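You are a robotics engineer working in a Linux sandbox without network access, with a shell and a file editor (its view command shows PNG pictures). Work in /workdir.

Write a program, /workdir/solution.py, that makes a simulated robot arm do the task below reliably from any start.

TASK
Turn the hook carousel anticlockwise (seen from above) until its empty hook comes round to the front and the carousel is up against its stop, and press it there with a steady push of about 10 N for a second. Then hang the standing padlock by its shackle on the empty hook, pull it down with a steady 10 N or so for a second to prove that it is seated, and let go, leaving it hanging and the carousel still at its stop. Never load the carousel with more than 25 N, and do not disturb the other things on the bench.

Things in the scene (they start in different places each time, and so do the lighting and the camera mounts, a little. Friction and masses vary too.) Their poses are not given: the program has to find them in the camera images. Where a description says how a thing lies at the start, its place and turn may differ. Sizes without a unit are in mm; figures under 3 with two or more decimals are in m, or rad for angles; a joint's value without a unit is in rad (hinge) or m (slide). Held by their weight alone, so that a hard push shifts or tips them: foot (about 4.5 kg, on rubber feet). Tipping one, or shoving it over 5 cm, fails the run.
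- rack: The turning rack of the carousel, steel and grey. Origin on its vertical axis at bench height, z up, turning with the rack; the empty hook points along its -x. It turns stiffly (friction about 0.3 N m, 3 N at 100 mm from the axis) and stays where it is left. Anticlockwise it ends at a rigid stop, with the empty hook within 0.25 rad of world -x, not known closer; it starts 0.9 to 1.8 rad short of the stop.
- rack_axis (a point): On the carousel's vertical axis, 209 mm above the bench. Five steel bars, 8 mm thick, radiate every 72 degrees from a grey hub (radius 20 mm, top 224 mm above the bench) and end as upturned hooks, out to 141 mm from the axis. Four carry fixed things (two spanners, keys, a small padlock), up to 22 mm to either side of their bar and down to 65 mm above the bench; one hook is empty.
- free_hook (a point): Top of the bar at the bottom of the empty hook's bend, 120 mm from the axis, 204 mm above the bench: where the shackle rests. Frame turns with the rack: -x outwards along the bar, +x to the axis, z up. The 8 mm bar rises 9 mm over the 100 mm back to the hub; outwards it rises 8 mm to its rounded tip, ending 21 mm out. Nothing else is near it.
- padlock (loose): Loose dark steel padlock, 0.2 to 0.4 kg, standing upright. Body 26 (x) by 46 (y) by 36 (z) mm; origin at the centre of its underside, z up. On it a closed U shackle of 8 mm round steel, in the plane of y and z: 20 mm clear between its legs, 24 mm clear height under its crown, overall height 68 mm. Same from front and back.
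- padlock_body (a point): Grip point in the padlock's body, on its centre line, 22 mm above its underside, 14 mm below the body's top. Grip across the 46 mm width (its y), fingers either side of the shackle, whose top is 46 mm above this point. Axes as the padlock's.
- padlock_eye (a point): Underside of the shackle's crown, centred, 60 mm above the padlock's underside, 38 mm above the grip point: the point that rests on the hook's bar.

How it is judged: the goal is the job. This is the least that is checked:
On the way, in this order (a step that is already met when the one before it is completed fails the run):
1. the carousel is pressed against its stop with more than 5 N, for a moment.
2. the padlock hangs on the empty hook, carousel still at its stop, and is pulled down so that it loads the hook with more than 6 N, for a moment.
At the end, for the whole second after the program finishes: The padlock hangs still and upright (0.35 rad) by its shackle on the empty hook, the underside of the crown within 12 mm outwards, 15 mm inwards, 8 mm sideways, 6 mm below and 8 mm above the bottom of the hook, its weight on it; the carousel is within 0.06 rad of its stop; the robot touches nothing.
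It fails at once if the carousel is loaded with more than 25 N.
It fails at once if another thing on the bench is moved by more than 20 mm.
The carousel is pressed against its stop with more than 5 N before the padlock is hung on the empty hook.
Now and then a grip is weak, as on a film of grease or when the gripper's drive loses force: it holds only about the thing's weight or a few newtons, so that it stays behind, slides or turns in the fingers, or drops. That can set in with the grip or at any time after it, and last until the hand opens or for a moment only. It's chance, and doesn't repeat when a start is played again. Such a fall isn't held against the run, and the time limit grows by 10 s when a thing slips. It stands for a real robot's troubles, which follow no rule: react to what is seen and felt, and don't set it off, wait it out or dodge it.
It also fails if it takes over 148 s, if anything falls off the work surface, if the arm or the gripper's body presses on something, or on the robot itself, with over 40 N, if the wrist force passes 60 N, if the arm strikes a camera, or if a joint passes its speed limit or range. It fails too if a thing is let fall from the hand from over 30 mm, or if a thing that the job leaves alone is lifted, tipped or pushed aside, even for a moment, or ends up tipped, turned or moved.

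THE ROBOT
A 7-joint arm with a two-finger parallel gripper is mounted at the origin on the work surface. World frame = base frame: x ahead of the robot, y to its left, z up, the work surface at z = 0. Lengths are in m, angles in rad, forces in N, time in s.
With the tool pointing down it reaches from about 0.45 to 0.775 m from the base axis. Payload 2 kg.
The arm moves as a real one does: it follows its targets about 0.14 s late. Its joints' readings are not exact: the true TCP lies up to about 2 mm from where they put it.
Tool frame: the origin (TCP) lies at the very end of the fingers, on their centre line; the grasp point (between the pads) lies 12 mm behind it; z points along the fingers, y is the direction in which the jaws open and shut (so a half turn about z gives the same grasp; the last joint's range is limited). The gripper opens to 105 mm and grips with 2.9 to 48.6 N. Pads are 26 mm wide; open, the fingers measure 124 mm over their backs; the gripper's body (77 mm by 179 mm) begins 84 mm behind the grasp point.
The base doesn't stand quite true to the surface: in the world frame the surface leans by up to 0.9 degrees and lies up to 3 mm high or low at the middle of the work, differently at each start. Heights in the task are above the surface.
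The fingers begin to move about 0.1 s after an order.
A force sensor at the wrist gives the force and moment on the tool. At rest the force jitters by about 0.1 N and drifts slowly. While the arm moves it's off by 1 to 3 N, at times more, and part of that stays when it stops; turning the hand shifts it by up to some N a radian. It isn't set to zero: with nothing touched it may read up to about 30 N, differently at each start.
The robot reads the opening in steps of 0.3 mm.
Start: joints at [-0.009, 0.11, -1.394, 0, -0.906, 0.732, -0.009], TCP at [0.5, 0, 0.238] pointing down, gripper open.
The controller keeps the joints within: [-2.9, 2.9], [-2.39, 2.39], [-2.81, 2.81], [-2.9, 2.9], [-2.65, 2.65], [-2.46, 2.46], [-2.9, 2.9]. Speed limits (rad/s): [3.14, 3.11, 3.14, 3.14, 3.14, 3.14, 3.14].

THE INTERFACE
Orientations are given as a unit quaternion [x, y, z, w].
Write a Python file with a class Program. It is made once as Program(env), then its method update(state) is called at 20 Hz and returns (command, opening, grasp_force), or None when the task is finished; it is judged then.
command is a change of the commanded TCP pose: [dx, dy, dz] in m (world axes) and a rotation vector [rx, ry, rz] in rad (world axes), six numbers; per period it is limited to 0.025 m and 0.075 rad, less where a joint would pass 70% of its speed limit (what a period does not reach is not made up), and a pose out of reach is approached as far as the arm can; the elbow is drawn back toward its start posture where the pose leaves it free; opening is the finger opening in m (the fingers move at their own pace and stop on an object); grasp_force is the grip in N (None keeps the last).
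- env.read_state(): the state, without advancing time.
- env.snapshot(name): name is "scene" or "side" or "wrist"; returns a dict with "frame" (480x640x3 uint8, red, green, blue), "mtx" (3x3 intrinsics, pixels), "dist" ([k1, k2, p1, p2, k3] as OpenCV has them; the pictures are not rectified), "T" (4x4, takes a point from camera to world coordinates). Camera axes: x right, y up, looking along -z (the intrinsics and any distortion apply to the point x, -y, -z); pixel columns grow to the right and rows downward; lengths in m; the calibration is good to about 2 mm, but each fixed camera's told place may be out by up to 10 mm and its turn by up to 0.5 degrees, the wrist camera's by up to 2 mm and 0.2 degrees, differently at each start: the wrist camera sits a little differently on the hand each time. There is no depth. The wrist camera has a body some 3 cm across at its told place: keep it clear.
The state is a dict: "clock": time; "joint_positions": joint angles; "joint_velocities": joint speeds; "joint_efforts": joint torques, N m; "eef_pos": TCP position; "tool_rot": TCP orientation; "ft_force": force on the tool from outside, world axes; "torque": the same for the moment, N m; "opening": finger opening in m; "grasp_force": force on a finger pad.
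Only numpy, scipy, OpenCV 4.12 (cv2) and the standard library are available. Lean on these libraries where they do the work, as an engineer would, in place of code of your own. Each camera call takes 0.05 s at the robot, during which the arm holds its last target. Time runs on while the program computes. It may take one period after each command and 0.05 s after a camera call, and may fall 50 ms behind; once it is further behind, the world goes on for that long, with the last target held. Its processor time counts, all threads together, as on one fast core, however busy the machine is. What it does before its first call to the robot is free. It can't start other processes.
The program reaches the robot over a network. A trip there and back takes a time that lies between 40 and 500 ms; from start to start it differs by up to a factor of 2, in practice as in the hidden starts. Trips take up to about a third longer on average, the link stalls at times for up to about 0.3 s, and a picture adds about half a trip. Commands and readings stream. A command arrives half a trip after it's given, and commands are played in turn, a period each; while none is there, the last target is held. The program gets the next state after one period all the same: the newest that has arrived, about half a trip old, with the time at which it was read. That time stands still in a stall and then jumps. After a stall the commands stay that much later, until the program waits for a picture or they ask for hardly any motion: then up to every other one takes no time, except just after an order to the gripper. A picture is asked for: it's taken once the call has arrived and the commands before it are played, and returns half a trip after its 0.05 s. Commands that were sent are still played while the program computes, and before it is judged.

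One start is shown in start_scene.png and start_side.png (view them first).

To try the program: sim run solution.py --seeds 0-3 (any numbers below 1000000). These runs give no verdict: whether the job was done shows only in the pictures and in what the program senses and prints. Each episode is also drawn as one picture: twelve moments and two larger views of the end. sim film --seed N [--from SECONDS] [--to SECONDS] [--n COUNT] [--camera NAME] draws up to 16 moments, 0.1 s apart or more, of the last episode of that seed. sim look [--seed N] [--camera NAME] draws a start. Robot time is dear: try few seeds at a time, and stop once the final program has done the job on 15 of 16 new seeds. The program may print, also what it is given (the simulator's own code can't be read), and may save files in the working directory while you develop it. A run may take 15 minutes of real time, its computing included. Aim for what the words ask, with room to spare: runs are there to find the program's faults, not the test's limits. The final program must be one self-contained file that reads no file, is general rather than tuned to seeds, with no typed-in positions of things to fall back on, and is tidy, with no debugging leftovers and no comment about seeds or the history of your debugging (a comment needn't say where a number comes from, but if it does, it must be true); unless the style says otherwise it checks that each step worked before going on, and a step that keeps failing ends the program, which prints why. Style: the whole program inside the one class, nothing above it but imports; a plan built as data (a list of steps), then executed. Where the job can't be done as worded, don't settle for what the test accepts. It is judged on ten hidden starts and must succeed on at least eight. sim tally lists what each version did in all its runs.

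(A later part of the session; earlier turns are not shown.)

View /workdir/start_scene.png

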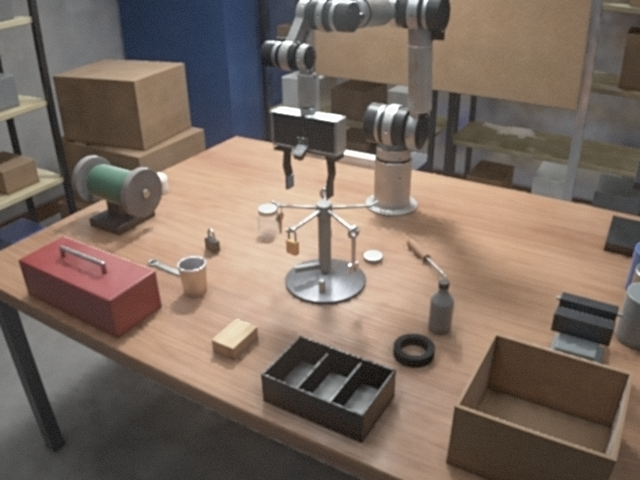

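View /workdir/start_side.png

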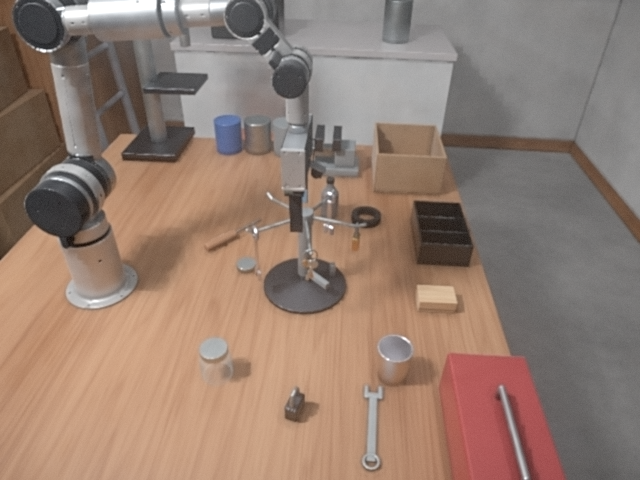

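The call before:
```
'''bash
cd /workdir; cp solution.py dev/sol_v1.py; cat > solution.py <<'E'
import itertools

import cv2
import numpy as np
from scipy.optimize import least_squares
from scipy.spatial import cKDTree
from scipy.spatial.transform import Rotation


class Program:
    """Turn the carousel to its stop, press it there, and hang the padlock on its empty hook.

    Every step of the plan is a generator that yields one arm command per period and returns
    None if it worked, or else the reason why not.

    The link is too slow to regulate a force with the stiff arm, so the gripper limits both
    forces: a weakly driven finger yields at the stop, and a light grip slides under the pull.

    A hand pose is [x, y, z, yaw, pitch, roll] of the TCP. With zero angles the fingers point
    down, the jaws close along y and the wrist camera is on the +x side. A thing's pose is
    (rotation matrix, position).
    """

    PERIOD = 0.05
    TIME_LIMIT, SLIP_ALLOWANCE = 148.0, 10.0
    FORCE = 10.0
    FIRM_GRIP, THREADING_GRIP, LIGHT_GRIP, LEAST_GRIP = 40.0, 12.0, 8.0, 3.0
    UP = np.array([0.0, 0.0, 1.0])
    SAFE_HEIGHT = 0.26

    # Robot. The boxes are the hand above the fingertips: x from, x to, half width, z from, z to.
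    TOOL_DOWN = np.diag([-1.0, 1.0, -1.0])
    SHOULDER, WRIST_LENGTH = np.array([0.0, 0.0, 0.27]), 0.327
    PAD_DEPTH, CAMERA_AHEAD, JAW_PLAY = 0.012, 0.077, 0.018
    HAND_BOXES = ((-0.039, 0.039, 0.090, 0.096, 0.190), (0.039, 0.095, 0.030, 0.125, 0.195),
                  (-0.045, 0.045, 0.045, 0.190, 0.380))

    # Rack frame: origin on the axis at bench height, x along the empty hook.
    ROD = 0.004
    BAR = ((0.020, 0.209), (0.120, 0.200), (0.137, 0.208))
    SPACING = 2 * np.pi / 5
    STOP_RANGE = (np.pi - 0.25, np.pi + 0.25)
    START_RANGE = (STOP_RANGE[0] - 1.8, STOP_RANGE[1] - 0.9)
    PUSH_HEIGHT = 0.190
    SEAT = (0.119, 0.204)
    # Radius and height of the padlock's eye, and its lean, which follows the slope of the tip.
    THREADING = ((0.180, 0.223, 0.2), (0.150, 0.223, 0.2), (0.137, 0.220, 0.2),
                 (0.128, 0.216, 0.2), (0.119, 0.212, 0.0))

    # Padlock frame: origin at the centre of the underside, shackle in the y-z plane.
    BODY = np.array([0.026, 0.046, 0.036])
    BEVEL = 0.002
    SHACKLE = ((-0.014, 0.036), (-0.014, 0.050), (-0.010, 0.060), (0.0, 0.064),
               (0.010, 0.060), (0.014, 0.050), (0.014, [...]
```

View /workdir/dev/m.png

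```text
data/r_111627.pkl survey 0.51 [0.019 0.102 0.128 0.131 0.132]
   load 0.007 [ 0.465 -0.349 -0.003] 0.61 [ 0.466 -0.35  -0.005] 0.56 [ 0.467 -0.349 -0.004] True [-0.67  0.05  2.47 -1.  ] [1.761 0.359 0.208] None 335
data/r_122040.pkl survey 0.49 [0.097 0.124 0.131 0.137   inf]
   load 0.010 [0.586 0.351 0.001] 0.60 [0.587 0.35  0.004] 0.60 [0.588 0.349 0.002] True [-1.35   0.035  1.79   0.035] [1.399 0.283 0.039] 346 345
data/r_136187.pkl survey 0.42 [0.026 0.104 0.128 0.161   inf]
   load 0.006 [0.416 0.308 0.004] 0.59 [0.416 0.309 0.001] 0.45 [0.417 0.308 0.007] True [-0.46  0.05  2.68  0.05] [2.055 0.345 0.063] 335 334
data/r_163340.pkl survey 0.48 [0.004 0.158 0.168   inf   inf]
   load 0.013 [0.458 0.398 0.   ] 0.64 [0.46  0.396 0.004] 0.56 [0.459 0.395 0.005] True [-0.36  0.05  2.78  0.05] [1.908 0.319 0.051] 334 334
data/r_198780.pkl survey 0.55 [0.012 0.114 0.144 0.156 0.166]
   load 0.078 [0.449 0.363 0.003] 0.70 [0.449 0.364 0.001] 0.67 [0.449 0.364 0.001] True [-3.11 -1.    0.04  0.05] [2.229 0.317 0.047] 338 337
data/r_253618.pkl survey 0.53 [0.085 0.103 0.112 0.137   inf]
   load 0.014 [ 0.522 -0.292  0.004] 0.63 [ 0.522 -0.292  0.005] 0.53 [ 0.522 -0.292  0.004] True [-1.84  0.05  1.3   0.05] [1.338 0.219 0.053] 337 335
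data/r_278924.pkl survey 0.54 [0.067 0.101 0.151   inf   inf]
   load 0.008 [0.498 0.248 0.002] 0.61 [0.499 0.247 0.003] 0.52 [0.499 0.247 0.003] True [-2.48  -1.     0.66   0.023] [2.46  0.325 0.049] 338 338
data/r_314370.pkl survey 0.50 [0.048 0.121 0.131 0.133 0.15 ]
   load 0.014 [ 0.59  -0.273  0.001] 0.58 [ 0.591 -0.272  0.001] 0.53 [ 0.591 -0.273  0.002] True [-1.84  0.    1.3   0.  ] [2.138 0.201 0.032] 342 341
data/r_380532.pkl survey 0.51 [0.008 0.128 0.135 0.142 0.162]
   load 0.007 [ 0.437 -0.458 -0.001] 0.49 [ 0.437 -0.456  0.   ] 0.55 [ 0.437 -0.456 -0.   ] True [-0.69   0.031  2.45  -1.   ] [2.    0.502 0.058] 339 339
data/r_637936.pkl survey 0.48 [0.006 0.138 0.181   inf   inf]
   load 0.009 [ 0.529 -0.36   0.001] 0.63 [ 0.53  -0.361 -0.   ] 0.59 [ 0.529 -0.361 -0.001] True [-1.92   0.006  1.22   0.006] [1.382 0.272 0.055] 336 336
data/r_9841.pkl survey 0.40 [0.006 0.127 0.133   inf   inf]
   load 0.009 [ 0.391 -0.245  0.005] 0.65 [ 0.39  -0.245  0.003] 0.56 [ 0.39  -0.245  0.003] True [-2.09  0.    1.06  0.  ] [2.398 0.26  0.041] 338 339
```

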